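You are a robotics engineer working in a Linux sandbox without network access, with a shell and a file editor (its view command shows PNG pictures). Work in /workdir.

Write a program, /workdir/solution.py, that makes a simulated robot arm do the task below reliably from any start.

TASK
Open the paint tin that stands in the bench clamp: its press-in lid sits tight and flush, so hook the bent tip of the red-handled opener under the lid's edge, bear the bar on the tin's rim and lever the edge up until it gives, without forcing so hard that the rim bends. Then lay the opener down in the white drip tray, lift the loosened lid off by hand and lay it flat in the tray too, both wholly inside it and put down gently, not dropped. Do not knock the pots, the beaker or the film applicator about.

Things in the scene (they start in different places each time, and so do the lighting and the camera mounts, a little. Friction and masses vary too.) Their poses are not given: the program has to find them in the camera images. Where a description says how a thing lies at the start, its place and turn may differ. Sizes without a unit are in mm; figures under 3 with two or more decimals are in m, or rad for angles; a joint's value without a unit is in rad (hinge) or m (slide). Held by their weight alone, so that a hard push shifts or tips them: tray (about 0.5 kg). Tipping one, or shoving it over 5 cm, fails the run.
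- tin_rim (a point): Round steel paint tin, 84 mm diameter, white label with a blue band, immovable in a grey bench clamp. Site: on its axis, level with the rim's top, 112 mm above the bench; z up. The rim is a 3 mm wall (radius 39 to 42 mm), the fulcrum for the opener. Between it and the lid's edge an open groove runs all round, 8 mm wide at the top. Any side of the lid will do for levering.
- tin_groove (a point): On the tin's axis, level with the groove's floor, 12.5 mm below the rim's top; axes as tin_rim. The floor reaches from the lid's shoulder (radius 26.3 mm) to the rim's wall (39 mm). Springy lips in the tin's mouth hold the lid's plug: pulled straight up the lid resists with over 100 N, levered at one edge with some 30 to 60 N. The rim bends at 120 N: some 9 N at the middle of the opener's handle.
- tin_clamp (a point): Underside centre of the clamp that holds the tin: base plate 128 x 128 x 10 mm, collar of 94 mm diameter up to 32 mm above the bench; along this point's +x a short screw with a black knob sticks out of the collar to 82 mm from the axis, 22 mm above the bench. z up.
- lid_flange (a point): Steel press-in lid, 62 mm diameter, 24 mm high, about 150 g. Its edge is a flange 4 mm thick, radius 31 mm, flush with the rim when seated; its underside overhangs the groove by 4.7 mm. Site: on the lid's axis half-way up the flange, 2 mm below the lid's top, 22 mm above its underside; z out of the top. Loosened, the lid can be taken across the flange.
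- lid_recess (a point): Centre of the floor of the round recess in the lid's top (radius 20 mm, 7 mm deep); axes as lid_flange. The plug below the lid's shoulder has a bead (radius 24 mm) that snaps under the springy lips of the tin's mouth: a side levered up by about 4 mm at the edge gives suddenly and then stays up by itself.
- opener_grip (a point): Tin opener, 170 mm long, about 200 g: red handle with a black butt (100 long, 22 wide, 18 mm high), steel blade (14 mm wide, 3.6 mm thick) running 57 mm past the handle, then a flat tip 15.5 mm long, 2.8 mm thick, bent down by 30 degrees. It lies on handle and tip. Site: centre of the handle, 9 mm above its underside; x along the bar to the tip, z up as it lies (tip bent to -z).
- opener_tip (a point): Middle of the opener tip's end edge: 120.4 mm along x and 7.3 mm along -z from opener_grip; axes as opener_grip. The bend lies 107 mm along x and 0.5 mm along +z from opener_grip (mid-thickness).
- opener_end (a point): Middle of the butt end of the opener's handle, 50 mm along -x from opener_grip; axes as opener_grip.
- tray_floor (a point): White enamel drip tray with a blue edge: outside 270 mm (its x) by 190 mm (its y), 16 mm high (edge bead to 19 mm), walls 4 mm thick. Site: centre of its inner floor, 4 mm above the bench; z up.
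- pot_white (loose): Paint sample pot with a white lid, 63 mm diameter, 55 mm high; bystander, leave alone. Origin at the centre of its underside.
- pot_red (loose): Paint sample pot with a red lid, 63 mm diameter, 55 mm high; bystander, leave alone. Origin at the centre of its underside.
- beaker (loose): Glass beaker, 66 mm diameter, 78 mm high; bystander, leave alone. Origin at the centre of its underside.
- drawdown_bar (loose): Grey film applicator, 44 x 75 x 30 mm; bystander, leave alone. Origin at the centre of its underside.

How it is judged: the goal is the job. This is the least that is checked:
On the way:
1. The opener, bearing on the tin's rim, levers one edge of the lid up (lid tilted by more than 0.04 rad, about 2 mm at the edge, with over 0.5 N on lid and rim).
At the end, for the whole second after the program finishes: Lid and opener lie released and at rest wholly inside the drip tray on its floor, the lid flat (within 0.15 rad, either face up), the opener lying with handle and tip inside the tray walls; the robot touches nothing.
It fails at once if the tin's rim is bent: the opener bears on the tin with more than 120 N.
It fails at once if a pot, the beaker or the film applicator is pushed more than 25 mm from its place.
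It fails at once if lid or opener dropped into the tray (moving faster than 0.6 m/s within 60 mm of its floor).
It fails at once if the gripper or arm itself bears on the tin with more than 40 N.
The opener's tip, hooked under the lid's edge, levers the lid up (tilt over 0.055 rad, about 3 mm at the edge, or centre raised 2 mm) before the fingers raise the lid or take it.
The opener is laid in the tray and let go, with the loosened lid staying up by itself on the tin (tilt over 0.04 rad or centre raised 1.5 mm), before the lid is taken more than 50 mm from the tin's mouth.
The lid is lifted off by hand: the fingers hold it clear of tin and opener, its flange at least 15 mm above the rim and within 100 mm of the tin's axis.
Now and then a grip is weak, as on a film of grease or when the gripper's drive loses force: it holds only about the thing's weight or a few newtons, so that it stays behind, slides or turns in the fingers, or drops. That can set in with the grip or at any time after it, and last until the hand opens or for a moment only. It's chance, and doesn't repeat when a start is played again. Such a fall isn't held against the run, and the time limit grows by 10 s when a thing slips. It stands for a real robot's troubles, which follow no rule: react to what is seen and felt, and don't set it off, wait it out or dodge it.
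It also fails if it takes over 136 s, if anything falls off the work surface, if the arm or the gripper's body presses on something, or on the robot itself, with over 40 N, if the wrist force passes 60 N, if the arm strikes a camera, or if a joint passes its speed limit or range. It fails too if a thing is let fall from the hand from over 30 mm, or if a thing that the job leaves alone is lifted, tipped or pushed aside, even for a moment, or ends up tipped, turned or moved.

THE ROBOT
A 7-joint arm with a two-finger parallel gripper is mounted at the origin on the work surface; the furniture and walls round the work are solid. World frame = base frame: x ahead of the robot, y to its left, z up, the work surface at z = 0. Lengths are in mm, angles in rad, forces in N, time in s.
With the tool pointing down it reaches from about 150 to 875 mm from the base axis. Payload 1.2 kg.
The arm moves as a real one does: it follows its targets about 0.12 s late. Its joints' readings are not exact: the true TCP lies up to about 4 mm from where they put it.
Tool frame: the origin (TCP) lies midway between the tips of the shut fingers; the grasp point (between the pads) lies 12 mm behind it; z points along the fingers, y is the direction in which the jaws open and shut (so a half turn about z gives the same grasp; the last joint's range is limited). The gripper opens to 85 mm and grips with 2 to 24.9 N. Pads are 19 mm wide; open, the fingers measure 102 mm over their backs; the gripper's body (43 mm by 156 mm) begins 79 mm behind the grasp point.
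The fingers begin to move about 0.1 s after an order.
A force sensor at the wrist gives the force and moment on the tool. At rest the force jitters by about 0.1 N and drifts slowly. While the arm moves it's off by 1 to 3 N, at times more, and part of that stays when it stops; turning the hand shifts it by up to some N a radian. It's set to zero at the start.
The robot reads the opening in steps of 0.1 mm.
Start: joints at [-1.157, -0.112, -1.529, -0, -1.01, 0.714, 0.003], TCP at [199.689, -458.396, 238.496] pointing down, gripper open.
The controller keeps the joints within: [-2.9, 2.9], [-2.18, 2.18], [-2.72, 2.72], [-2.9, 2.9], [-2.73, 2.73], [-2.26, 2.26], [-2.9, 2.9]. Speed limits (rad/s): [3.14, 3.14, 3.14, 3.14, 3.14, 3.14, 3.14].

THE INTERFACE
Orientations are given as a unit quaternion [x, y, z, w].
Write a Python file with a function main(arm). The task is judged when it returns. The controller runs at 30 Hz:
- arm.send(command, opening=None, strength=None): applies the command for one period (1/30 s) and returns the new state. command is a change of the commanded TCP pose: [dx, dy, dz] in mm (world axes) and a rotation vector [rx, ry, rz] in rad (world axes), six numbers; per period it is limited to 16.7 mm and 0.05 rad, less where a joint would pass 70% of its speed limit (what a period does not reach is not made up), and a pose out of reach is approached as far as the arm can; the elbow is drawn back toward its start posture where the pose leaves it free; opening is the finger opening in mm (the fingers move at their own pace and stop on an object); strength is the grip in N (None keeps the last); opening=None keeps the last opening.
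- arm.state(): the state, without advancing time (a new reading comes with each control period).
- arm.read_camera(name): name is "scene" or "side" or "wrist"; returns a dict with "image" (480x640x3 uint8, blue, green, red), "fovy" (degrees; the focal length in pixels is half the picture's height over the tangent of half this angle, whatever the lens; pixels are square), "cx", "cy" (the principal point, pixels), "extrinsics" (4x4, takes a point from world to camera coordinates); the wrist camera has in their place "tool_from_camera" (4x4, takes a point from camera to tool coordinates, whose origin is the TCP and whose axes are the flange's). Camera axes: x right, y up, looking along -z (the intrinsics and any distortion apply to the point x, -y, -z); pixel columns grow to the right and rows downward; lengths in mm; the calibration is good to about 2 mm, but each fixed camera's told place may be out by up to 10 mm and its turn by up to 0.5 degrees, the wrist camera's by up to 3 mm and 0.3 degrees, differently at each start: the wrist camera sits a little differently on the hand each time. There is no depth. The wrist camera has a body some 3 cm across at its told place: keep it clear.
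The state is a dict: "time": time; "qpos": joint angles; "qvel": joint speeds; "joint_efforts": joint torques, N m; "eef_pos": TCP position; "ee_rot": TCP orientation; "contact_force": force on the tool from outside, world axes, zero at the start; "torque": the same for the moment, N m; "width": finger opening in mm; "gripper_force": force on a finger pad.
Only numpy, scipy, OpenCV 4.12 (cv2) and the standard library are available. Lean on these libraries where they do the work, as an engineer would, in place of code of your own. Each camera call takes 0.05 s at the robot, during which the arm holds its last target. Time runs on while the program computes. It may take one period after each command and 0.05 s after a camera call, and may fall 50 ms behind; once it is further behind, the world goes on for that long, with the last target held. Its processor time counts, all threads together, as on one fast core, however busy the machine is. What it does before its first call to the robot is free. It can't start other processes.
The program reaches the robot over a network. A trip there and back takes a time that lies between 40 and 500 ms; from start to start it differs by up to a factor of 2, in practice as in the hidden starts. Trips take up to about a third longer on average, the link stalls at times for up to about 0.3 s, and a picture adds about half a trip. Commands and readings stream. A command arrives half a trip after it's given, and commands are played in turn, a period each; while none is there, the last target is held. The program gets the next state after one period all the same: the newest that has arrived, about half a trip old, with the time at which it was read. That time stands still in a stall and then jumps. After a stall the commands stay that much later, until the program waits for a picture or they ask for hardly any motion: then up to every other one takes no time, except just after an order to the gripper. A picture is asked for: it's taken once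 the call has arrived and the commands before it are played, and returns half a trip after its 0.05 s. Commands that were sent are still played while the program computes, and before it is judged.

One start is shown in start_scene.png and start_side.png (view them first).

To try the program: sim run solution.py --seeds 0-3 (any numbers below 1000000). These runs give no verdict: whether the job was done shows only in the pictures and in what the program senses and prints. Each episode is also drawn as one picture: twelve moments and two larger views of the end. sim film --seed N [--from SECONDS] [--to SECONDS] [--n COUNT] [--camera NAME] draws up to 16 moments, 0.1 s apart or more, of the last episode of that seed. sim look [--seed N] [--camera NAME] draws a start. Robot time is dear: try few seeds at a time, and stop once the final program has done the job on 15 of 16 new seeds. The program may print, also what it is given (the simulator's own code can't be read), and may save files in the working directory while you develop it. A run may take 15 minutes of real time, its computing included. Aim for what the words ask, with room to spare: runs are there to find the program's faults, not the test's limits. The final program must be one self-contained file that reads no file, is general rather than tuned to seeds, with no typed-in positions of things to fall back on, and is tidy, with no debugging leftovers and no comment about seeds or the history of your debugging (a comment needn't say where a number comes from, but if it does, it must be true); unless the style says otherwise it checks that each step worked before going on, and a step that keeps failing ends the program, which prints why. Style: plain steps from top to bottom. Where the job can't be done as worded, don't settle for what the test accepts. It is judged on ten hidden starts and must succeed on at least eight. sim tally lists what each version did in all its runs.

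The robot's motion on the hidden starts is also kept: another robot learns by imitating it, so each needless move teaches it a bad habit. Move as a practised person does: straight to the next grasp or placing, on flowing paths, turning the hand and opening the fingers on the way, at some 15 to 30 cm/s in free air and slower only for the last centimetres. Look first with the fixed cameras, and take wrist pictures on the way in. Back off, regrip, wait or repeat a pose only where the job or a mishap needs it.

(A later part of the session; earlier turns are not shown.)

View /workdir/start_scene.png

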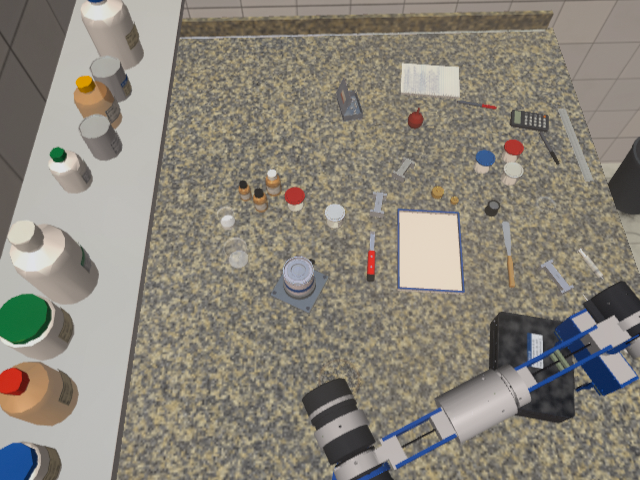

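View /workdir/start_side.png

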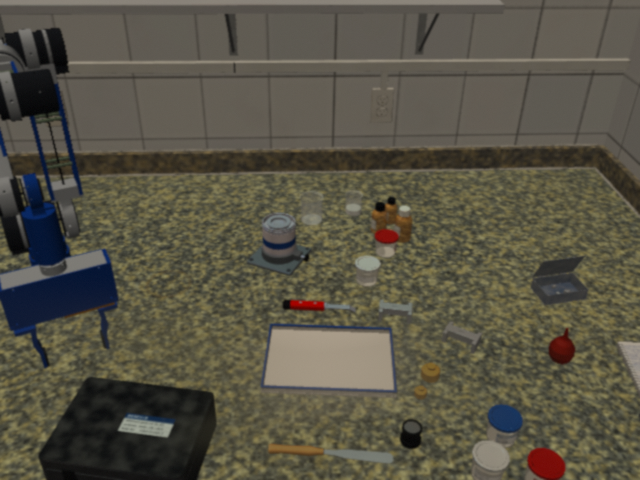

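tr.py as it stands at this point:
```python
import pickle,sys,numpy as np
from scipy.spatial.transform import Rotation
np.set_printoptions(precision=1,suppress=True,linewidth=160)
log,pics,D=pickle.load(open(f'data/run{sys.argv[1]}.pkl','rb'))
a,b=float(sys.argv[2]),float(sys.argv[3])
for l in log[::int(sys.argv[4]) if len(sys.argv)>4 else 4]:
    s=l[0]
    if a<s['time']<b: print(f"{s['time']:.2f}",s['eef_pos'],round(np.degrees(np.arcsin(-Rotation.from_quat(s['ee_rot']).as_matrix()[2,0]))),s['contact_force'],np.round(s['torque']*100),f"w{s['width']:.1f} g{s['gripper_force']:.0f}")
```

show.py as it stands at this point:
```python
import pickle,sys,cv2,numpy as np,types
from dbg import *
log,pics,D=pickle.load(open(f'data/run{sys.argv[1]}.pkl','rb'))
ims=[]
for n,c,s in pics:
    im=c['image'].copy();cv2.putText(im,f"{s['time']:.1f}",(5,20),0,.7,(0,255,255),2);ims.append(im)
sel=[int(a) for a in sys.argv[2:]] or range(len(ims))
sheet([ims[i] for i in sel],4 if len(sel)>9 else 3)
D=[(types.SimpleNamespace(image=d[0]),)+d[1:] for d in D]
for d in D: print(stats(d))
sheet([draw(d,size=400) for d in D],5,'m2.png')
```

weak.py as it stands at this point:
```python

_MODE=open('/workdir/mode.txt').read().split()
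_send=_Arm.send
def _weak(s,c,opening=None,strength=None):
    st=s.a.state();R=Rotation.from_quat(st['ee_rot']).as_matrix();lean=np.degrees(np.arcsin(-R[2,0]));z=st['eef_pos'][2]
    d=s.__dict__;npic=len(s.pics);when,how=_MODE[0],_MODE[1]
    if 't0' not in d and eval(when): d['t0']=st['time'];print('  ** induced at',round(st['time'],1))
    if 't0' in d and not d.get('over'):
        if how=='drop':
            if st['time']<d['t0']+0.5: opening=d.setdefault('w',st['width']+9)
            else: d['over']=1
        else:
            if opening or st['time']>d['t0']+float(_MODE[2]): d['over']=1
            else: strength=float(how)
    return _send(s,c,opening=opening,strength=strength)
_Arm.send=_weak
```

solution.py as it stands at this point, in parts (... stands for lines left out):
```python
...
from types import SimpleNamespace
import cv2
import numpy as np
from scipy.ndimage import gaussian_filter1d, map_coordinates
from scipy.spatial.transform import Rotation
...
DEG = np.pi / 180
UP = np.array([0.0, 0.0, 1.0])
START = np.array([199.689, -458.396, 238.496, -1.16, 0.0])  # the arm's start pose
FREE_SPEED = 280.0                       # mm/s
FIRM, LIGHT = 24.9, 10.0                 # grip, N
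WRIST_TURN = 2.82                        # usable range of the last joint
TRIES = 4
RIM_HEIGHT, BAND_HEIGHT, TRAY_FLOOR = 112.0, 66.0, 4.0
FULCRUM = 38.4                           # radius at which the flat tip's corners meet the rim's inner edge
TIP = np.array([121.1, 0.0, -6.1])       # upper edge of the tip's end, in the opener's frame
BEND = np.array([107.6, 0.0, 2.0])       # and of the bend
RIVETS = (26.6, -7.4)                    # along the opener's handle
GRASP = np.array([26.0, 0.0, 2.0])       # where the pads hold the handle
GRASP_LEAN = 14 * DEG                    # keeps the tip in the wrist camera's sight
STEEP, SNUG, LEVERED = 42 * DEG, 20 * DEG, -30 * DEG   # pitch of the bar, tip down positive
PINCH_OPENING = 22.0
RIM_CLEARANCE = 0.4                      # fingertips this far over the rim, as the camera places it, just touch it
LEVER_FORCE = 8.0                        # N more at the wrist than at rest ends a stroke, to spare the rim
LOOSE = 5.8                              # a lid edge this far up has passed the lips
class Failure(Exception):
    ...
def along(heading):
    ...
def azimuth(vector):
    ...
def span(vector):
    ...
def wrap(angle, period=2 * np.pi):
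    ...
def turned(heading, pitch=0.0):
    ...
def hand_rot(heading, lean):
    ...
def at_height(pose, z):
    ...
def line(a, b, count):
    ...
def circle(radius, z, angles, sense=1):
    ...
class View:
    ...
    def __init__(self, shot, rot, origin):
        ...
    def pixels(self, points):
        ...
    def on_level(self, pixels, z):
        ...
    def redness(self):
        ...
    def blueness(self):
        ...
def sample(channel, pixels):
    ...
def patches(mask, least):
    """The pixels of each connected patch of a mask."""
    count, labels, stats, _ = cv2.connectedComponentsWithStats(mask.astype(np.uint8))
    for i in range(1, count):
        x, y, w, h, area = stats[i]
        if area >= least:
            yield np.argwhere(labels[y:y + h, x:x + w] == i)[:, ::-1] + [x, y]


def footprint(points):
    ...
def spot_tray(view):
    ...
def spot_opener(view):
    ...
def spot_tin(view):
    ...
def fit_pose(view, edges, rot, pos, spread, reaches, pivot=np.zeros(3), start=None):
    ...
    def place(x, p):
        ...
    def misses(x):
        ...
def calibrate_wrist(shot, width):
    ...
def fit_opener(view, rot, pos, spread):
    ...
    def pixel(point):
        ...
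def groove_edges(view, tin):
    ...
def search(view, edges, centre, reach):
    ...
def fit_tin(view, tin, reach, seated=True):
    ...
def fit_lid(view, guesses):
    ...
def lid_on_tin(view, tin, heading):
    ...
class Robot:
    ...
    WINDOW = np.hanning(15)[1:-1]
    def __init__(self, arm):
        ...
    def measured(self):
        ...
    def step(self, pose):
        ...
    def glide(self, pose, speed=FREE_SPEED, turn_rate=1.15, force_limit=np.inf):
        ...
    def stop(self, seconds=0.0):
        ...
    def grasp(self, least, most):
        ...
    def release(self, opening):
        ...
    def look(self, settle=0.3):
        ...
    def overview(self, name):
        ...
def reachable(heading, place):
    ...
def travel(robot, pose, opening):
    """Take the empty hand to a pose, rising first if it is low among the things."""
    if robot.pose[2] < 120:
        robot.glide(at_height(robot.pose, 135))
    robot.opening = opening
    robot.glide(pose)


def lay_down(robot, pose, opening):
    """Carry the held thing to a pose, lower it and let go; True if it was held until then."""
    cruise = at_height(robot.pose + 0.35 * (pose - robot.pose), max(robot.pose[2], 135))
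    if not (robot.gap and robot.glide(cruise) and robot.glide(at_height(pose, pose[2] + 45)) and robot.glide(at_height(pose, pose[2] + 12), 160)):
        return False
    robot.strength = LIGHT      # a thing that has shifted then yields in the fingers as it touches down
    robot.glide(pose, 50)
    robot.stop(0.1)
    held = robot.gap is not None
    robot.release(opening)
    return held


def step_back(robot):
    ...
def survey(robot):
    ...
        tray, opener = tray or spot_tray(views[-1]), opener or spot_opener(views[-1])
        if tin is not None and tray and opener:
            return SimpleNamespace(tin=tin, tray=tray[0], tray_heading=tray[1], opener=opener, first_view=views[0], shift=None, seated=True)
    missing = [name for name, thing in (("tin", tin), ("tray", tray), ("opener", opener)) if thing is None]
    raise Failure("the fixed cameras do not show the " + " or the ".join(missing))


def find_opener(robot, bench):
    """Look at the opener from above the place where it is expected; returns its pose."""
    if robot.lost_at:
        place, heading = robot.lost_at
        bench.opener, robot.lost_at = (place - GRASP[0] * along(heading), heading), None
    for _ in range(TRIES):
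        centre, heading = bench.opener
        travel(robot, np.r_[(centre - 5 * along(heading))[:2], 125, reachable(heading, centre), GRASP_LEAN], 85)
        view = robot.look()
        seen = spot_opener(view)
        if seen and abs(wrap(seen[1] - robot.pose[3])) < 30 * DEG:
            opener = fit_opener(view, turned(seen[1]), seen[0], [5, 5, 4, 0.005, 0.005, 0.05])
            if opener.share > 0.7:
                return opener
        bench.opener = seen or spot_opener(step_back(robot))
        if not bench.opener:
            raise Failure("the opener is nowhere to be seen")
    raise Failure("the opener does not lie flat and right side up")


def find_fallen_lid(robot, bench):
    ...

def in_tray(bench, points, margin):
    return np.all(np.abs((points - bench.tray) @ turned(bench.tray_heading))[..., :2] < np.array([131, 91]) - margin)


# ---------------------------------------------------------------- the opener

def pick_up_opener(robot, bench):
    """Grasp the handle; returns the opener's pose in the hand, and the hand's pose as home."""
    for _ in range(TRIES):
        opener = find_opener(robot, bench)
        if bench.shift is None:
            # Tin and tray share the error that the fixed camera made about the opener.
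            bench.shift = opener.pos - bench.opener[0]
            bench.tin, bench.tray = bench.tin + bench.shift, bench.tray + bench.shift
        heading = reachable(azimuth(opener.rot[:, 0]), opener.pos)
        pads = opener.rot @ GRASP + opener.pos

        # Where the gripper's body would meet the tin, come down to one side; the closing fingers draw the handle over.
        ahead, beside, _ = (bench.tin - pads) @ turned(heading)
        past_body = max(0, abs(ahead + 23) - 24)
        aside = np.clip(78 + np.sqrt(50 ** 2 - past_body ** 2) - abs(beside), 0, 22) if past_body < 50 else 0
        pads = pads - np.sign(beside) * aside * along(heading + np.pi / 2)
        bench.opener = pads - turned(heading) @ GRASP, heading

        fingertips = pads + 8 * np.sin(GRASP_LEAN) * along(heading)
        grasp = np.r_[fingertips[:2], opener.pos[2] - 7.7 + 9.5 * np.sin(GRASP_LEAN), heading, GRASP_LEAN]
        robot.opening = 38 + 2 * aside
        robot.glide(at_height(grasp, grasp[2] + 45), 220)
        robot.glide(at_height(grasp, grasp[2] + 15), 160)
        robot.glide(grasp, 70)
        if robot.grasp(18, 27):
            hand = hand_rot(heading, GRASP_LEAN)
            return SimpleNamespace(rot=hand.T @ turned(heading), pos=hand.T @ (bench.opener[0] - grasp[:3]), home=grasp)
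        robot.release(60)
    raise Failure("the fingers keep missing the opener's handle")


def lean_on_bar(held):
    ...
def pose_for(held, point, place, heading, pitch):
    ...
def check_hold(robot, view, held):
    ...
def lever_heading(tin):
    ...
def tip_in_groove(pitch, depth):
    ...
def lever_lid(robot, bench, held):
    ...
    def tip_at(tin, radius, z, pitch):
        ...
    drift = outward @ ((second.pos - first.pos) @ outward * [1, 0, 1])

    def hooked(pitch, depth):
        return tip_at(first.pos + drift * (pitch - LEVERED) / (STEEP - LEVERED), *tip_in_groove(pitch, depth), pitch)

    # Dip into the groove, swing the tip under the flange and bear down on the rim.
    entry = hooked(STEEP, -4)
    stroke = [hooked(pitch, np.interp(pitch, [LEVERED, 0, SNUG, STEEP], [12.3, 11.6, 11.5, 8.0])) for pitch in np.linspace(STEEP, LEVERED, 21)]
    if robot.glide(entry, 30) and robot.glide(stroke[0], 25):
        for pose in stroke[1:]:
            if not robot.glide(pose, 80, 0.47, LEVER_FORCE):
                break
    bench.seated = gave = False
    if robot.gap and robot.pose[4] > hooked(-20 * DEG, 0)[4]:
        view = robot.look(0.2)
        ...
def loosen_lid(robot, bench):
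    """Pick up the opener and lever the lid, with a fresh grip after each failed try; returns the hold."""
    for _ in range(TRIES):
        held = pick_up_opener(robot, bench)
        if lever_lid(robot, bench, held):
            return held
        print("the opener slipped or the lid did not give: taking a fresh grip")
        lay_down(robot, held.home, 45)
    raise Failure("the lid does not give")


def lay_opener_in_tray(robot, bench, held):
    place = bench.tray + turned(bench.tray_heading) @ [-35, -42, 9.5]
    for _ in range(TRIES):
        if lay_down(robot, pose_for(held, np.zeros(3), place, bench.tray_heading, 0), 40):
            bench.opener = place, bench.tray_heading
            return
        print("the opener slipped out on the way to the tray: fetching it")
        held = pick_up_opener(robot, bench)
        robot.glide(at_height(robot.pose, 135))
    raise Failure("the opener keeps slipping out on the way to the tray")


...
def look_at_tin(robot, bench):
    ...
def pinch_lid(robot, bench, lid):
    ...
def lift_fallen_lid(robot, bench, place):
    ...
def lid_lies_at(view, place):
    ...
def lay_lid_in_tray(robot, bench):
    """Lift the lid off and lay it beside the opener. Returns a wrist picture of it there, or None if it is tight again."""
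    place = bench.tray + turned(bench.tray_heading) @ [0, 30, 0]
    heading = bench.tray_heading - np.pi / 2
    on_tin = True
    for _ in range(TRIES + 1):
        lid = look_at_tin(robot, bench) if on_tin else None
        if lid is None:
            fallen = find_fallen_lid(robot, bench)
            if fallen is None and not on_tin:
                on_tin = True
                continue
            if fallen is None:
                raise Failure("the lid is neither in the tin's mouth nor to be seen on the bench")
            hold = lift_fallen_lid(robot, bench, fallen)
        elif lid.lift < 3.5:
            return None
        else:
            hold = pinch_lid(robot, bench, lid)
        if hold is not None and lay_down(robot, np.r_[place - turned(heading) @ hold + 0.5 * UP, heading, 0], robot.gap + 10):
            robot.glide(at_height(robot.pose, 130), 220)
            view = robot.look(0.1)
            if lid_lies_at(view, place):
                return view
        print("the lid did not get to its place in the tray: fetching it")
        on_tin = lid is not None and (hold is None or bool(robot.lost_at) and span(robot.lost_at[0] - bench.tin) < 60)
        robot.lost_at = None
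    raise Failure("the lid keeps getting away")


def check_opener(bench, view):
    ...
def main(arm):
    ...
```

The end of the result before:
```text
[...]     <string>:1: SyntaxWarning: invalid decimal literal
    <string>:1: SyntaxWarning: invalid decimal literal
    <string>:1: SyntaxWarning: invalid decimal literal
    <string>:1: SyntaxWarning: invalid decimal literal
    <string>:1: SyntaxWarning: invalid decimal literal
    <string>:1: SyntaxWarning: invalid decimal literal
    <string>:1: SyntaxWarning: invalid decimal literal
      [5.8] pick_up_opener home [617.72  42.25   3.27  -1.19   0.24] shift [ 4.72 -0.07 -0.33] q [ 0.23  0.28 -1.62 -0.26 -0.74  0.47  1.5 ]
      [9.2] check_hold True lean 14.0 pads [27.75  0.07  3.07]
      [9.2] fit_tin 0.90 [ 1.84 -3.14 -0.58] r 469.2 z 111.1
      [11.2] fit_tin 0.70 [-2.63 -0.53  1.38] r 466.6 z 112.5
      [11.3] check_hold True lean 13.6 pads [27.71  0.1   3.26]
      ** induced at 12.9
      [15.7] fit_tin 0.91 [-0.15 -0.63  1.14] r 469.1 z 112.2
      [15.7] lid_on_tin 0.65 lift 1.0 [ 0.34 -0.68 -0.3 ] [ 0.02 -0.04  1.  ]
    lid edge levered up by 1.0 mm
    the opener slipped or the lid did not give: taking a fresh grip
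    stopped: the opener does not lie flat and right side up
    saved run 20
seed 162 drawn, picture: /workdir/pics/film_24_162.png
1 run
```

```bash
cd /workdir; sed -i "s/eval(when)/eval(when.replace('\&',' and '))/" weak.py; python3 tr.py 20 12.5 24 6; python3 show.py 20 3 4 5 6 7 8 >/dev/null; sim film --seed 162 --from 13 --to 22 --n 12 --camera side
```

View /workdir/m.png

```text
12.51 [385.1  10.7 166.5] -27 [-0.6  0.5 -2. ] [ 42. -40.  -2.] w21.8 g25
12.67 [383.8   8.7 163.6] -25 [ 0.5 -0.8 -1.2] [ 29. -42.   3.] w21.8 g25
12.87 [380.8   6.1 158. ] -20 [-0.2  0.2 -1.1] [ 38. -41.   1.] w21.8 g25
13.08 [377.7   3.  150.5] -15 [ 0.5 -0.3 -1. ] [ 31. -38.   0.] w21.8 g25
13.28 [375.3   0.9 142.9] -9 [-0.2  0.1 -0.6] [ 28. -40.  -0.] w21.8 g25
13.49 [368.3  -1.7 133.4] -4 [-0.9 -1.6 -2.7] [ 1. -1.  2.] w22.0 g2
13.71 [366.8  -2.6 124.9] 2 [-0.1 -1.  -1.9] [-6.  4.  1.] w22.0 g2
13.91 [364.7  -2.5 116.9] 7 [-0.5 -1.  -1.9] [-6.  8.  0.] w22.0 g2
14.10 [364.2  -4.4 108.9] 12 [-0.2 -1.1 -2.2] [-13.  12.   1.] w22.0 g2
14.31 [364.4  -2.8 100.3] 17 [-1.3 -1.  -1.6] [-21.  21.   0.] w22.0 g2
14.46 [365.1  -1.3  94.2] 21 [-0.9 -1.1 -3.1] [-27.  28.   0.] w22.0 g2
14.70 [367.3   1.3  84.8] 28 [-0.2 -0.5 -3. ] [-33.  36.   1.] w22.0 g2
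14.89 [370.5   3.   77.9] 33 [-1.3 -1.  -2.5] [-37.  41.   1.] w22.0 g2
15.11 [373.9   4.7  70.3] 39 [-1.3 -0.1 -2.7] [-40.  48.   3.] w22.0 g2
15.88 [381.6   5.9  68.2] 44 [-1.1 -0.9 -2.9] [-46.  53.   0.] w22.0 g2
16.07 [381.8   6.2  68.2] 44 [-0.9 -0.9 -3.1] [-45.  52.   0.] w22.0 g2
16.30 [382.3   5.7  69. ] 44 [-0.8 -0.9 -3.1] [-46.  53.   1.] w22.0 g2
16.50 [381.6   5.2  70.7] 42 [-1.1 -0.8 -3.1] [-46.  54.  -0.] w22.0 g2
16.69 [378.3   3.8  77.4] 37 [-0.9 -1.  -2.8] [-42.  45.  -1.] w22.0 g2
16.90 [373.5   3.2  87.2] 29 [-1.1 -1.  -2. ] [-35.  37.   1.] w22.0 g2
17.07 [371.3   2.   95.8] 23 [-1.4 -1.2 -2.5] [-29.  30.   1.] w22.0 g2
17.29 [369.5   2.7 106.7] 15 [-1.4 -1.4 -2.7] [-23.  22.   0.] w22.0 g2
17.48 [369.3   2.5 116.6] 8 [-0.5 -1.2 -2.9] [-13.  14.   1.] w22.0 g2
17.68 [370.3   3.8 126.5] 2 [-1.  -1.4 -2.5] [-10.   4.   0.] w22.0 g2
17.87 [374.    6.8 136.2] -5 [-1.1 -0.2 -1.4] [ 2. -8.  1.] w22.0 g2
18.06 [376.3   9.1 145.9] -12 [-1.3 -0.9 -0.6] [  9. -12.   2.] w22.0 g2
18.26 [380.   12.3 155.7] -19 [-0.4 -0.9 -1.7] [ 17. -21.   2.] w22.0 g2
18.49 [385.6  16.7 165.1] -26 [-0.7 -0.3 -2. ] [ 26. -25.   0.] w22.0 g2
18.69 [384.4  12.5 172.8] -28 [-1.  -0.8 -1.9] [ 25. -27.   1.] w22.0 g2
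18.88 [384.6   9.1 176.9] -26 [ 0.2 -0.4 -2.4] [ 26. -33.   3.] w22.0 g2
19.10 [374.6   2.5 169.8] -16 [-1.4 -1.4 -2.3] [ 13. -16.   2.] w22.0 g2
19.29 [365.2  -3.5 158.4] -3 [-1.3 -1.4 -2.4] [-1.  1.  1.] w22.0 g2
19.49 [357.2 -11.6 145.9] 8 [-1.8  0.1 -2.5] [10. 19.  4.] w22.0 g2
19.69 [377.  -10.3 141.4] 13 [-1.  -0.8 -1.5] [-12.  20.   1.] w22.0 g2
19.87 [401.9  -4.9 137.8] 13 [-0.7 -0.5 -2.3] [-9. 23.  1.] w22.0 g2
20.08 [437.1   3.7 135.8] 13 [-2.5 -0.1 -2. ] [ 9. 24.  3.] w22.0 g2
20.30 [471.5  12.5 121.8] 13 [-1.6 -0.8 -2.8] [ 2. 25.  3.] w22.0 g2
20.50 [502.2  14.3 104.5] 13 [-0.5 -2.3 -3. ] [-11.  33.   2.] w26.3 g2
20.70 [536.3  20.9  88.8] 13 [-1.   0.8  0.6] [7. 9. 1.] w18.9 g0
20.88 [566.3  31.2  74.6] 14 [-0.2  1.1 -0.7] [11. 10.  0.] w0.5 g0
21.09 [598.4  37.7  56.2] 14 [0.7 0.3 1.2] [12.  4.  1.] w0.5 g0
21.26 [612.8  40.6  35.8] 14 [ 0.2  1.1 -0. ] [12.  3.  1.] w0.5 g0
21.48 [619.4  41.9  15.9] 14 [-0.1 -0.1 -0. ] [13.  2.  1.] w0.5 g0
21.63 [617.5  41.6  10.5] 14 [-0.2  0.2 -0.3] [13.  4. -0.] w0.5 g0
21.88 [617.7  42.2   9.1] 14 [-0.1  0.3 -0. ] [12.  6. -0.] w17.7 g0
22.09 [617.4  42.2   8.9] 14 [ 0.   0.2 -0.6] [13.  5.  1.] w43.0 g0
22.27 [613.8  40.7  32.6] 14 [ 0.4 -0.1 -0.6] [13.  5.  0.] w44.9 g0
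22.48 [617.8  40.8  91.8] 14 [-0.2  0.3  0. ] [11.  4.  0.] w47.8 g0
22.70 [605.6  41.1 133.6] 14 [0.6 1.  0.8] [12. -2.  1.] w74.0 g0
22.89 [563.2  41.9 134.8] 14 [-1.4 -0.8  0.4] [10.  9.  1.] w84.4 g0
23.09 [528.   44.5 131.5] 14 [-1.4 -0.1  0. ] [ 9. 16.  0.] w84.6 g0
23.78 [518.7  42.7 125.5] 14 [-0.7 -0.  -0.3] [ 9. 12.  1.] w84.6 g0
23.97 [518.8  42.5 125.5] 14 [-0.6  0.2  0. ] [ 8. 11.  1.] w84.6 g0
picture: /workdir/pics/part_1_162.png
```

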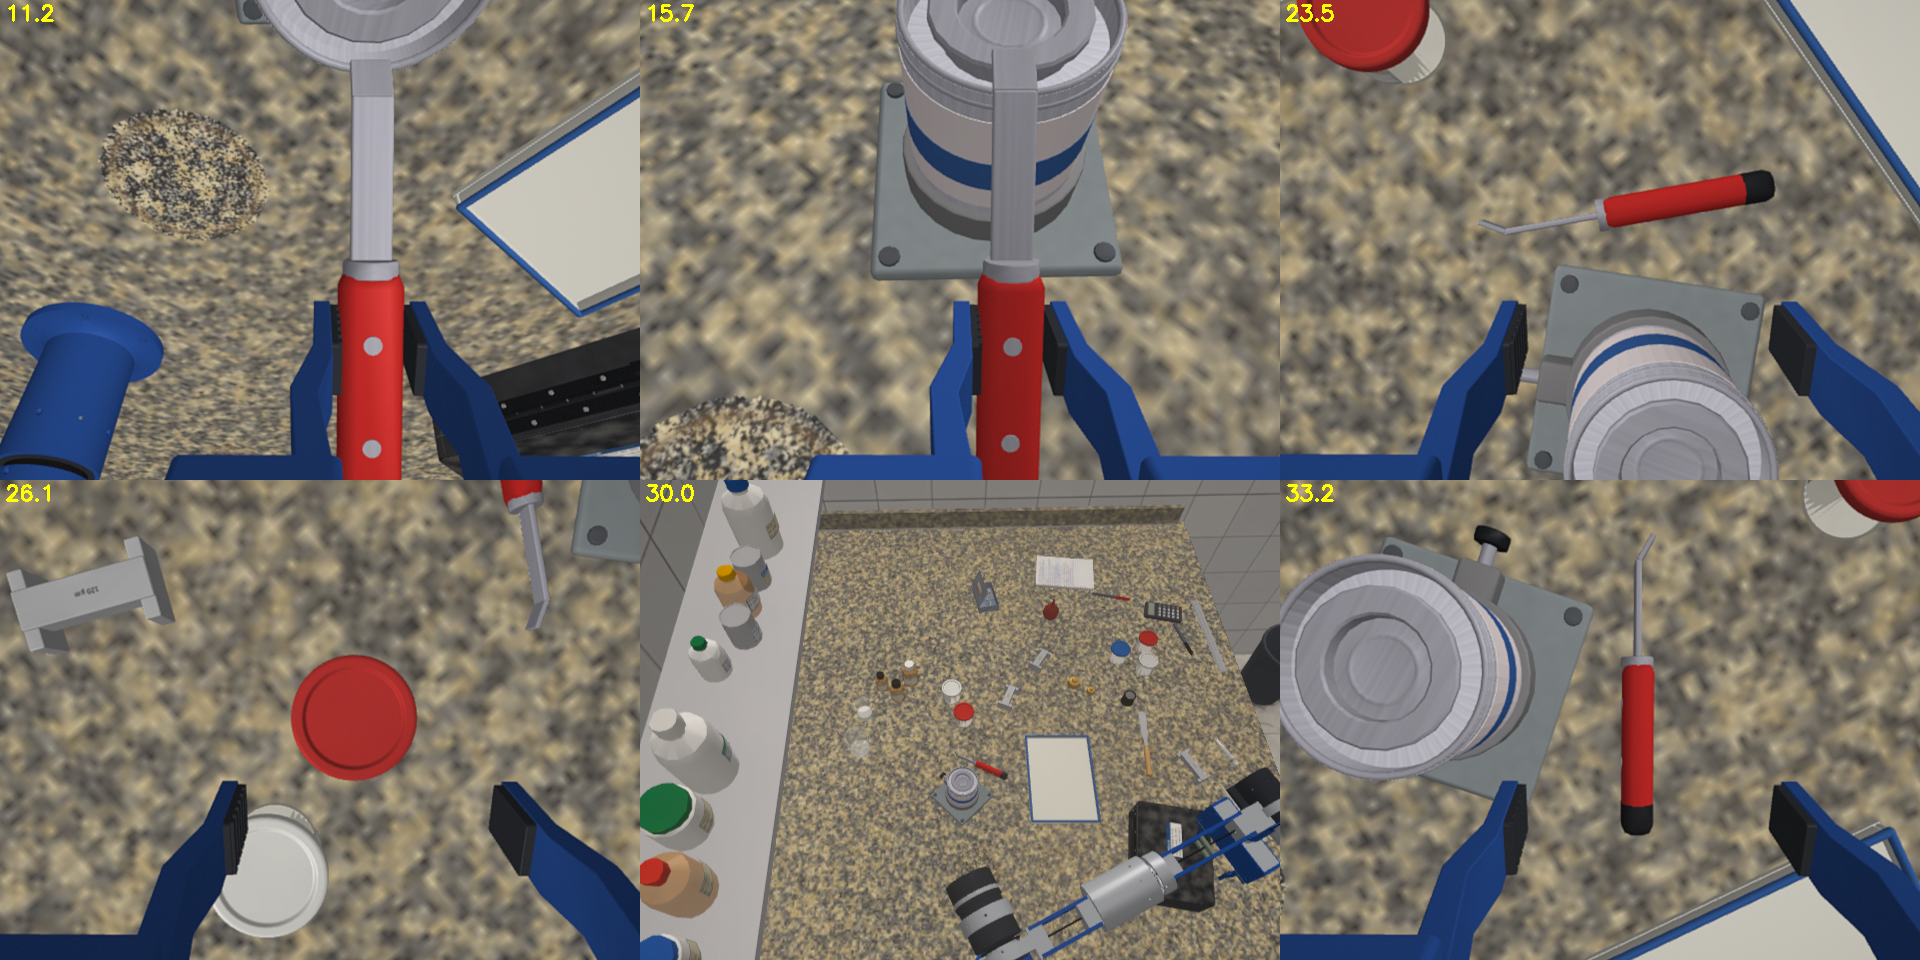

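```bash
cd /workdir; cat > t14.py <<'E'
import pickle,sys,numpy as np
from scipy.spatial.transform import Rotation
from solution import *
np.set_printoptions(precision=1,suppress=True,linewidth=200,sign=' ')
for run in map(int,sys.argv[1:]):
  log,pics,D=pickle.load(open(f'data/run{run}.pkl','rb'))
  cmd=START[:3]+np.cumsum([l[1][:3] for l in log],0);R=Rotation.from_matrix(hand_rot(*START[3:]));Rs=[]
  for l in log: R=Rotation.from_rotvec(l[1][3:])*R;Rs.append(R.as_matrix())
  Rs=np.array(Rs);T=np.array([l[0]['time'] for l in log]);a,b=pics[3][2],pics[4][2];m=(T>a['time'])&(T<b['time'])
  Rm=Rotation.from_quat([l[0]['ee_rot'] for l in log]).as_matrix()[m];P=np.array([l[0]['eef_pos'] for l in log])[m];Rs=Rs[m];cmd=cmd[m]
  h=azimuth(Rs[0][:,1])-np.pi/2;tip=hand_rot(0,GRASP_LEAN).T@(TIP-GRASP)+[0,0,-8]
  def at(Rr,Pp):
    lean=np.maximum.accumulate(np.degrees(np.arcsin(-Rr[:,2,0])));q=(Pp+Rr@tip)@turned(h)
    return np.array([np.interp([-24,-15,-5,5,15,25,32,38,42],lean,q[:,k]) for k in range(3)])
  e=at(Rm,P)-at(Rs,cmd);print(run,'x',e[0],'y',e[1],'z',e[2])
E
python3 t14.py 5 6 8 11 13 14 15 17 12 16 18 19 20
```

```text
5 x [-0.1 -0.1  0.   0.1 -0.3 -0.5 -0.6 -0.6 -0.4] y [-1.9 -1.8 -1.2 -1.2 -1.  -1.  -1.1 -1.1 -1.1] z [-3.4 -2.1 -1.3 -0.9 -0.5 -0.2 -0.1 -0.1 -0.7]
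6 x [ 0.3  0.3  0.3  0.4  0.2  0.  -0.1 -0.1 -0.2] y [-1.6 -1.3 -0.2 -0.2 -0.1 -0.1 -0.2 -0.3 -0.4] z [-2.8 -1.5 -0.6 -0.2  0.2  0.6  0.8  0.9  0.8]
8 x [-0.7 -0.6 -0.5 -0.4 -0.6 -0.8 -1.  -1.  -0.9] y [-1.3 -1.2 -0.8 -0.8 -0.8 -0.8 -0.9 -0.9 -0.9] z [-3.3 -2.1 -1.3 -0.9 -0.6 -0.3 -0.3 -0.4 -1.1]
11 x [-0.4 -0.2 -0.1  0.  -0.2 -0.4 -0.9 -0.8 -0.6] y [-1.6 -2.  -1.8 -1.8 -1.8 -1.8 -1.8 -1.8 -1.8] z [-3.5 -2.2 -1.3 -0.9 -0.5 -0.2 -0.2 -0.5 -1.3]
13 x [-0.8 -0.7 -0.6 -0.6 -0.6 -0.9 -1.  -1.  -0.9] y [-1.1 -2.6 -2.2 -2.2 -2.2 -2.2 -2.3 -2.3 -2.3] z [-2.2 -1.2 -0.5 -0.2  0.1  0.3  0.4  0.4  0.4]
14 x [-0.6 -0.6 -0.5 -0.4 -0.6 -0.7 -0.8 -0.6 -0.5] y [-0.7 -0.9  0.1  0.1  0.1  0.1  0.  -0.  -0. ] z [-2.9 -1.9 -1.1 -0.7 -0.2  0.2  0.2 -0.1 -0.8]
15 x [-0.5 -0.8 -1.  -1.2 -1.9 -2.1 -2.1 -2.  -1.9] y [-1.8 -2.2 -1.5 -1.5 -1.6 -1.6 -1.7 -1.7 -1.7] z [-2.3 -1.2 -0.9 -0.6 -0.7 -0.8 -1.1 -1.5 -2.1]
17 x [ 0.1  0.2  0.4  0.4  0.3  0.2 -0.1 -0.1 -0.1] y [-2.4 -2.3 -1.6 -1.5 -1.2 -1.3 -1.3 -1.3 -1.4] z [-3.8 -2.2 -1.3 -0.8 -0.3  0.1  0.2  0.3  0.3]
12 x [-0.7 -1.1 -0.9 -0.9 -1.  -1.3 -1.4 -1.6 -2. ] y [ 0.9  0.8  0.8  0.8  0.7  0.6  0.5  0.4  0.3] z [-1.6 -0.8 -0.2  0.   0.2  0.3  0.3  0.4  0.8]
16 x [ 0.1 -0.8 -1.1 -1.5 -1.9 -2.5 -2.6 -2.6 -2.7] y [ 0.5  0.6  0.7  0.8  0.9  1.   1.   1.1  1.1] z [-0.6  0.2  0.5  0.4  0.2 -0.1 -0.2 -0.3 -0.5]
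18 x [ 0.9  0.2 -0.4 -1.  -1.6 -2.2 -2.5 -2.7 -2.7] y [ 0.6  0.2  0.3  0.6  0.8  0.9  0.9  1.   1. ] z [-0.8  0.3  0.9  1.   0.8  0.4 -0.1 -0.3 -0.9]
19 x [-3.9 -6.4 -6.9 -7.6 -7.3 -6.3 -5.3 -4.9 -5.1] y [ 1.6  2.   2.1  2.9  3.9  4.7  5.1  4.8  4.9] z [-0.4 -0.7 -2.5 -4.3 -5.8 -6.7 -6.9 -7.5 -8.2]
20 x [ 0.9  0.2 -5.4 -5.8 -6.8 -5.4 -4.2 -3.7 -4.3] y [ 0.5  0.2  3.4  5.1  4.7  6.8  6.6  6.3  5. ] z [-0.7  0.4 -1.5 -2.5 -3.9 -4.8 -4.7 -4.6 -5.1]
```

```bash
cd /workdir; python3 - <<'E'
s=open('solution.py').read()
# cruise past the tin
s=s.replace('''def lay_down(robot, pose, opening):
    """Carry the held thing to a pose, lower it and let go; True if it was held until then."""
    cruise = at_height(robot.pose + 0.35 * (pose - robot.pose), max(robot.pose[2], 135))
''','''def lay_down(robot, bench, pose, opening):
    """Carry the held thing to a pose, staying high until past the tin, lower it and let go; True if it was held until then."""
    way = np.linspace(robot.pose, pose, 21)[7:]
    last_near_tin = np.flatnonzero(span(way[:, :3] - bench.tin) < 150).max(initial=0)
    cruise = at_height(way[last_near_tin], max(robot.pose[2], 135))
''')
s=s.replace("lay_down(robot, held.home","lay_down(robot, bench, held.home").replace("lay_down(robot, pose_for","lay_down(robot, bench, pose_for").replace("lay_down(robot, np.r_","lay_down(robot, bench, np.r_")
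s=s.replace('''    """The pixels of each connected patch of a mask."""''','''    """The pixels of each connected patch of a mask that is not cut by the picture's border."""''')
s=s.replace("        if area >= least:","        if area >= least and 0 < x < 640 - w and 0 < y < 480 - h:")
s=s.replace('''    stroke = [hooked(pitch, np.interp(pitch, [LEVERED, 0, SNUG, STEEP], [12.3, 11.6, 11.5, 8.0])) for pitch in np.linspace(STEEP, LEVERED, 21)]
''','''    lag = 6 * np.sin(heading - azimuth(first.pos))      # a base joint that has to turn trails behind and draws the tip out
    pitches = np.linspace(STEEP, LEVERED, 21)
    depths = np.interp(pitches, [LEVERED, -22 * DEG, 0, SNUG, STEEP], [12.2, 12.1 + lag, 11.6 + lag, 11.5, 8.0])
    stroke = [hooked(pitch, depth) for pitch, depth in zip(pitches, depths)]
''')
s=s.replace('''            if opener.share > 0.7:
                return opener
''','''            if opener.share > 0.7:
                return opener
            if any_side_up and span(seen[0] - centre) < 20:
                return SimpleNamespace(rot=turned(seen[1]), pos=seen[0] + TRAY_FLOOR * UP)
''')
s=s.replace("def find_opener(robot, bench):","def find_opener(robot, bench, any_side_up):").replace("find_opener(robot, bench)\n","find_opener(robot, bench, any_side_up)\n")
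s=s.replace("def pick_up_opener(robot, bench):","def pick_up_opener(robot, bench, any_side_up=False):")
s=s.replace('''        held = pick_up_opener(robot, bench)
        robot.glide(at_height''','''        held = pick_up_opener(robot, bench, any_side_up=True)
        robot.glide(at_height''')
s=s.replace("robot.grasp(18, 27)","robot.grasp(15, 27)")
open('solution.py','w').write(s)
w=open('weak.py').read()
w=w.replace("        if how=='drop':","""        if how=='slack':
            if eval(_MODE[2].replace('&',' and ')): d['over']=1
            else: opening=25
        elif how=='drop':""")
open('weak.py','w').write(w)
E
echo "npic==4&lean>12 slack npic>4&lean<-12" > mode.txt; python3 mk.py weak.py; sim run dev.py --seeds 1 | grep -vE "calibrate|fit_opener"; sim film --seed 1 --from 13 --to 22 --n 12 --camera side
```

```text
seed 1: ran (51.38 s, 0.16 s of it while the program computed)
  peaks (forces smoothed over 0.04 s; joint_speed as a share of its limit): {'wrist_N': 5.62, 'joint_speed': 0.47}
  printed:
      [5.4] pick_up_opener home [614.45 -46.86   2.62  -1.43   0.24] shift [-1.03 -2.96 -0.98] q [ 0.08  0.29 -1.61 -0.26 -0.75  0.49  1.6 ]
      [8.6] check_hold True lean 13.9 pads [26.42  0.02  2.81]
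      [8.6] fit_tin 0.92 [ 0.55 -0.83 -1.19] r 679.2 z 109.8
      [10.6] fit_tin 0.99 [-0.78  3.11  0.53] r 678.4 z 110.4
      [10.6] check_hold True lean 14.0 pads [26.36  0.06  3.17]
      ** induced at 13.3
      [14.8] fit_tin 0.91 [0.19 1.62 1.85] r 679.4 z 111.7
      [14.8] lid_on_tin 0.93 lift 7.3 [1.87 0.94 3.21] [0.13 0.03 0.99]
    lid edge levered up by 7.3 mm
      [21.5] fit_tin 0.88 [-0.55  0.47 -0.21] r 678.7 z 109.6
      [21.5] lid_on_tin 0.74 lift 6.8 [2.67 0.8  2.82] [0.12 0.05 0.99]
    the lid did not get to its place in the tray: fetching it
      [27.4] fit_tin 0.87 [0.02 2.35 0.39] r 678.7 z 110.0
      [27.4] lid_on_tin 0.74 lift 8.6 [2.7  0.46 3.89] [0.14 0.06 0.99]
    the lid did not get to its place in the tray: fetching it
      [33.3] fit_tin 0.90 [ 0.26 -2.4   0.03] r 678.9 z 110.0
      [33.3] lid_on_tin 0.76 lift 8.2 [2.61 0.9  3.45] [0.14 0.06 0.99]
    the lid did not get to its place in the tray: fetching it
      [39.3] fit_tin 0.88 [-0.28  2.35 -0.02] r 678.7 z 110.0
      [39.3] lid_on_tin 0.73 lift 7.6 [2.61 1.06 3.07] [0.13 0.06 0.99]
    the lid did not get to its place in the tray: fetching it
      [45.2] fit_tin 0.90 [-0.04 -2.05 -0.1 ] r 678.6 z 109.9
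      [45.2] lid_on_tin 0.77 lift 7.5 [2.61 1.04 3.03] [0.13 0.06 0.99]
    the lid did not get to its place in the tray: fetching it
    stopped: the lid keeps getting away
    saved run 21
seed 1 drawn, picture: /workdir/pics/film_25_1.png
1 run
picture: /workdir/pics/part_2_1.png
```

View /workdir/pics/part_2_1.png

```bash
cd /workdir; python3 tr.py 21 12.5 18 5; python3 tr.py 21 22 26 4
```

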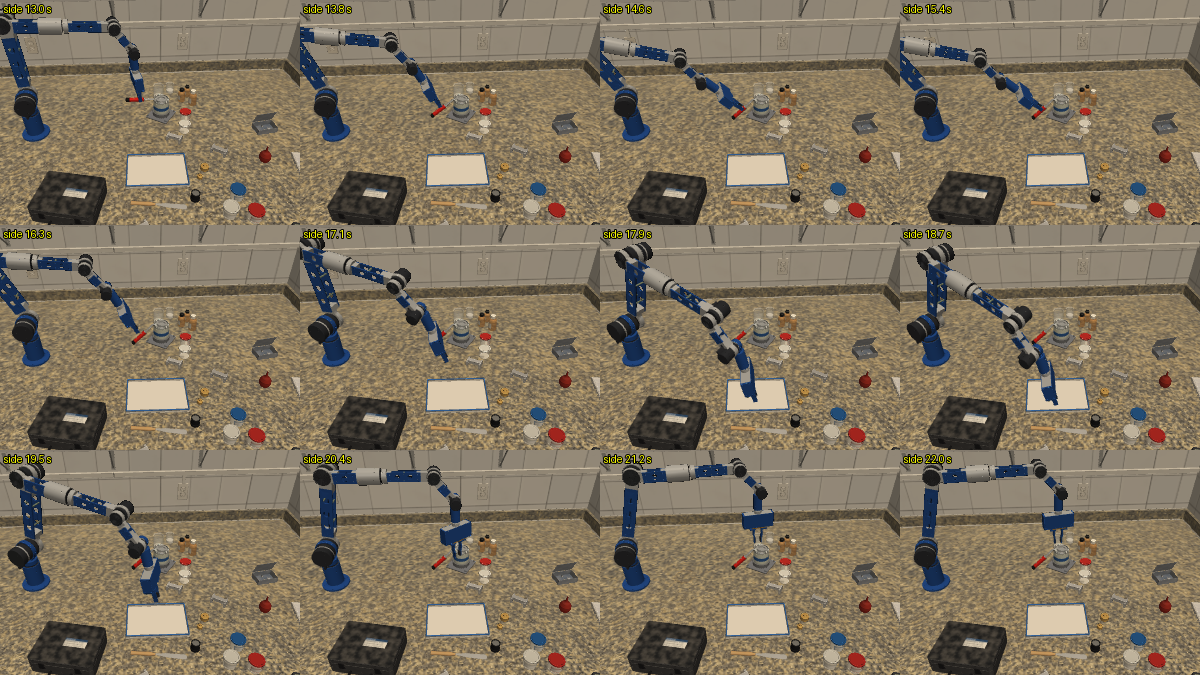

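```text
12.52 [555.1 100.  137.4] -7 [ 1.1  2.  -0.3] [  8. -38.  -2.] w21.8 g25
12.68 [553.3  99.9 131.6] -3 [ 1.7  2.1 -0.2] [  7. -35.  -3.] w21.8 g25
12.84 [551.9  99.6 125.5] 2 [ 2.   2.  -0.8] [  6. -32.  -2.] w21.8 g25
12.97 [551.1  99.4 120.5] 5 [ 2.1  1.7 -0.5] [  6. -30.  -2.] w21.8 g25
13.14 [550.5  99.3 114.3] 10 [ 1.7  2.4 -0. ] [  6. -26.  -2.] w21.8 g25
13.33 [550.5  99.3 107.1] 15 [ 2.   2.  -0.4] [  5. -21.  -1.] w21.8 g25
13.51 [551.   99.4 100.5] 20 [1.2 1.9 0.3] [  6. -16.  -2.] w21.8 g25
13.68 [552.   99.6  94.4] 24 [1.6 1.5 0.5] [  5. -19.  -1.] w21.8 g25
13.82 [549.8  99.1  86.2] 27 [ 0.3  1.4 -0.4] [-1. 23. -2.] w24.7 g0
13.97 [552.   99.4  80.6] 32 [-0.   1.5  0.9] [-2. 26. -1.] w25.0 g0
14.16 [554.9  99.7  73.8] 36 [-0.1  1.8  1.3] [-2. 30. -1.] w25.0 g0
14.34 [557.5 100.   67.2] 41 [-0.9  1.5  0.9] [-2. 33. -1.] w25.0 g0
14.93 [562.6 101.7  67.5] 44 [-0.6  1.3  0.6] [-2. 34. -1.] w25.0 g0
15.09 [562.7 101.8  67.5] 44 [-0.6  1.3  0.7] [-3. 34. -0.] w25.0 g0
15.27 [562.7 101.8  67.5] 44 [-0.7  1.6  0.8] [-3. 33. -1.] w25.0 g0
15.44 [557.4 100.8  64.5] 43 [-0.5  1.2  0.6] [-3. 37. -1.] w25.0 g0
15.54 [556.2 100.5  68.3] 42 [-0.6  1.4  0.4] [-3. 32. -2.] w25.0 g0
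15.76 [550.5  99.7  78.2] 38 [-0.4  1.9  0.1] [-2. 29. -2.] w25.0 g0
15.91 [542.2  98.3  84.8] 35 [-0.3  1.6 -0.2] [-2. 30. -1.] w25.0 g0
16.09 [533.4  91.2 102.9] 30 [-1.1  1.5  0.1] [ 2. 25.  0.] w25.0 g0
16.27 [534.9  59.6 115. ] 27 [-0.   3.   0.2] [ 2. 22. -2.] w25.0 g0
16.40 [540.9  24.8 121.5] 26 [-0.1  2.   0.6] [ 0. 21. -2.] w25.0 g0
16.61 [551.8 -31.4 130.9] 24 [0.4 1.1 0.3] [ 1. 19. -2.] w25.0 g0
16.77 [559.8 -78.  129. ] 23 [0.2 1.2 0.6] [-0. 18. -3.] w25.0 g0
16.88 [ 564.4 -105.2  122.5] 22 [-0.3  1.7  0.1] [ 1. 18. -2.] w25.0 g0
17.10 [ 575.3 -165.1  104.9] 20 [-0.1  1.9  0.2] [ 2. 17. -2.] w25.0 g0
17.27 [ 583.7 -209.1   92. ] 18 [-0.   0.5 -0.5] [ 2. 16. -2.] w25.0 g0
17.41 [ 591.1 -246.2   81. ] 17 [-0.3  0.9 -0.2] [ 2. 15. -3.] w25.0 g0
17.60 [ 601.  -296.5   66.1] 16 [-0.2  1.4  0.7] [ 3. 13. -2.] w25.0 g0
17.77 [ 606.3 -334.3   50.1] 15 [-0.3  0.2  0.7] [-5. 11. -4.] w25.0 g0
17.93 [ 607.5 -342.4   29.4] 14 [-0.1  1.7 -0.3] [ 4. 17. -2.] w25.0 g0
22.13 [648.5 114.7 153.3] 0 [0.2 0.4 0. ] [ 1.  1. -0.] w25.0 g0
22.22 [649.6 114.8 149.6] 0 [0.5 0.3 0.7] [ 1. -0. -0.] w25.0 g0
22.38 [650.7 113.  137.9] 0 [-0.  -0.5  0.1] [ 1.  0. -0.] w25.0 g0
22.48 [651.4 110.5 131.1] 0 [0.7 0.3 0.3] [2. 0. 0.] w25.0 g0
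22.65 [652.6 106.5 122.2] 0 [-0.  -0.4  0.4] [-1. -1. -1.] w25.0 g0
22.79 [651.5 107.4 115.3] 0 [0.3 0.4 0.1] [ 2.  1. -1.] w25.0 g0
22.93 [650.7 108.5 111.4] 0 [0.5 0.4 0.2] [ 2.  0. -1.] w25.0 g0
23.04 [650.6 109.2 110.6] 0 [0.1 0.8 0.2] [ 3.  0. -0.] w25.0 g0
23.20 [650.5 109.2 110.6] 0 [0.2 0.5 1.3] [ 1.  1. -0.] w25.0 g1
23.28 [650.5 109.2 110.6] 0 [-0.   0.7  1.4] [-0.  2.  0.] w25.0 g1
23.47 [650.5 109.2 110.6] 0 [0.1 0.4 2.1] [-1.  2. -0.] w25.0 g1
23.58 [650.6 109.2 110.6] 0 [-0.1  0.6  2.2] [-2.  6. -0.] w25.0 g1
23.72 [650.6 109.2 110.6] 0 [-0.   0.5  2.6] [-0.  7. -0.] w25.0 g1
23.87 [650.6 109.2 110.6] 0 [-0.1  0.6  3.1] [-0.  8. -0.] w25.0 g1
23.95 [650.6 109.2 110.5] 0 [0.1 0.8 3.1] [-2.  7. -1.] w25.0 g1
24.09 [650.6 109.2 110.6] 0 [0.2 0.6 3.2] [-1.  7. -0.] w25.0 g2
24.26 [650.6 109.2 110.5] 0 [0.1 0.5 3.9] [-2.  9.  0.] w25.0 g2
24.39 [650.6 109.2 110.5] 0 [-0.1  0.5  4.5] [-2. 10. -0.] w25.0 g2
24.51 [650.6 109.2 110.5] 0 [0.2 1.  4.8] [ 5. 12. -1.] w25.0 g2
24.62 [650.6 109.2 110.5] 0 [-0.   1.1  5.1] [ 8. 13. -1.] w25.0 g3
24.77 [650.6 109.2 110.5] 0 [0.2 1.1 5.6] [ 9. 14. -1.] w25.0 g3
24.93 [650.6 109.2 110.5] 0 [-0.2  1.3  5.3] [ 9. 14. -1.] w25.0 g3
25.05 [650.6 109.2 110.5] 0 [-0.1  1.1  5.5] [10. 13. -0.] w25.0 g3
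25.20 [650.6 109.2 110.5] 0 [0.  1.1 5.5] [10. 14. -1.] w25.0 g3
25.29 [650.6 109.2 110.5] 0 [0.1 1.2 5.6] [ 9. 13. -1.] w25.0 g3
25.47 [650.6 109.2 110.5] 0 [-0.2  1.1  5.6] [10. 13. -1.] w25.0 g3
25.59 [650.6 109.2 110.5] 0 [-0.1  1.3  5.7] [10. 14. -1.] w25.0 g3
25.73 [650.6 109.2 110.5] 0 [0.1 1.3 5.8] [10. 13. -1.] w25.0 g3
25.86 [650.6 109.2 110.5] 0 [0.  1.2 5.6] [10. 11. -0.] w25.0 g3
```

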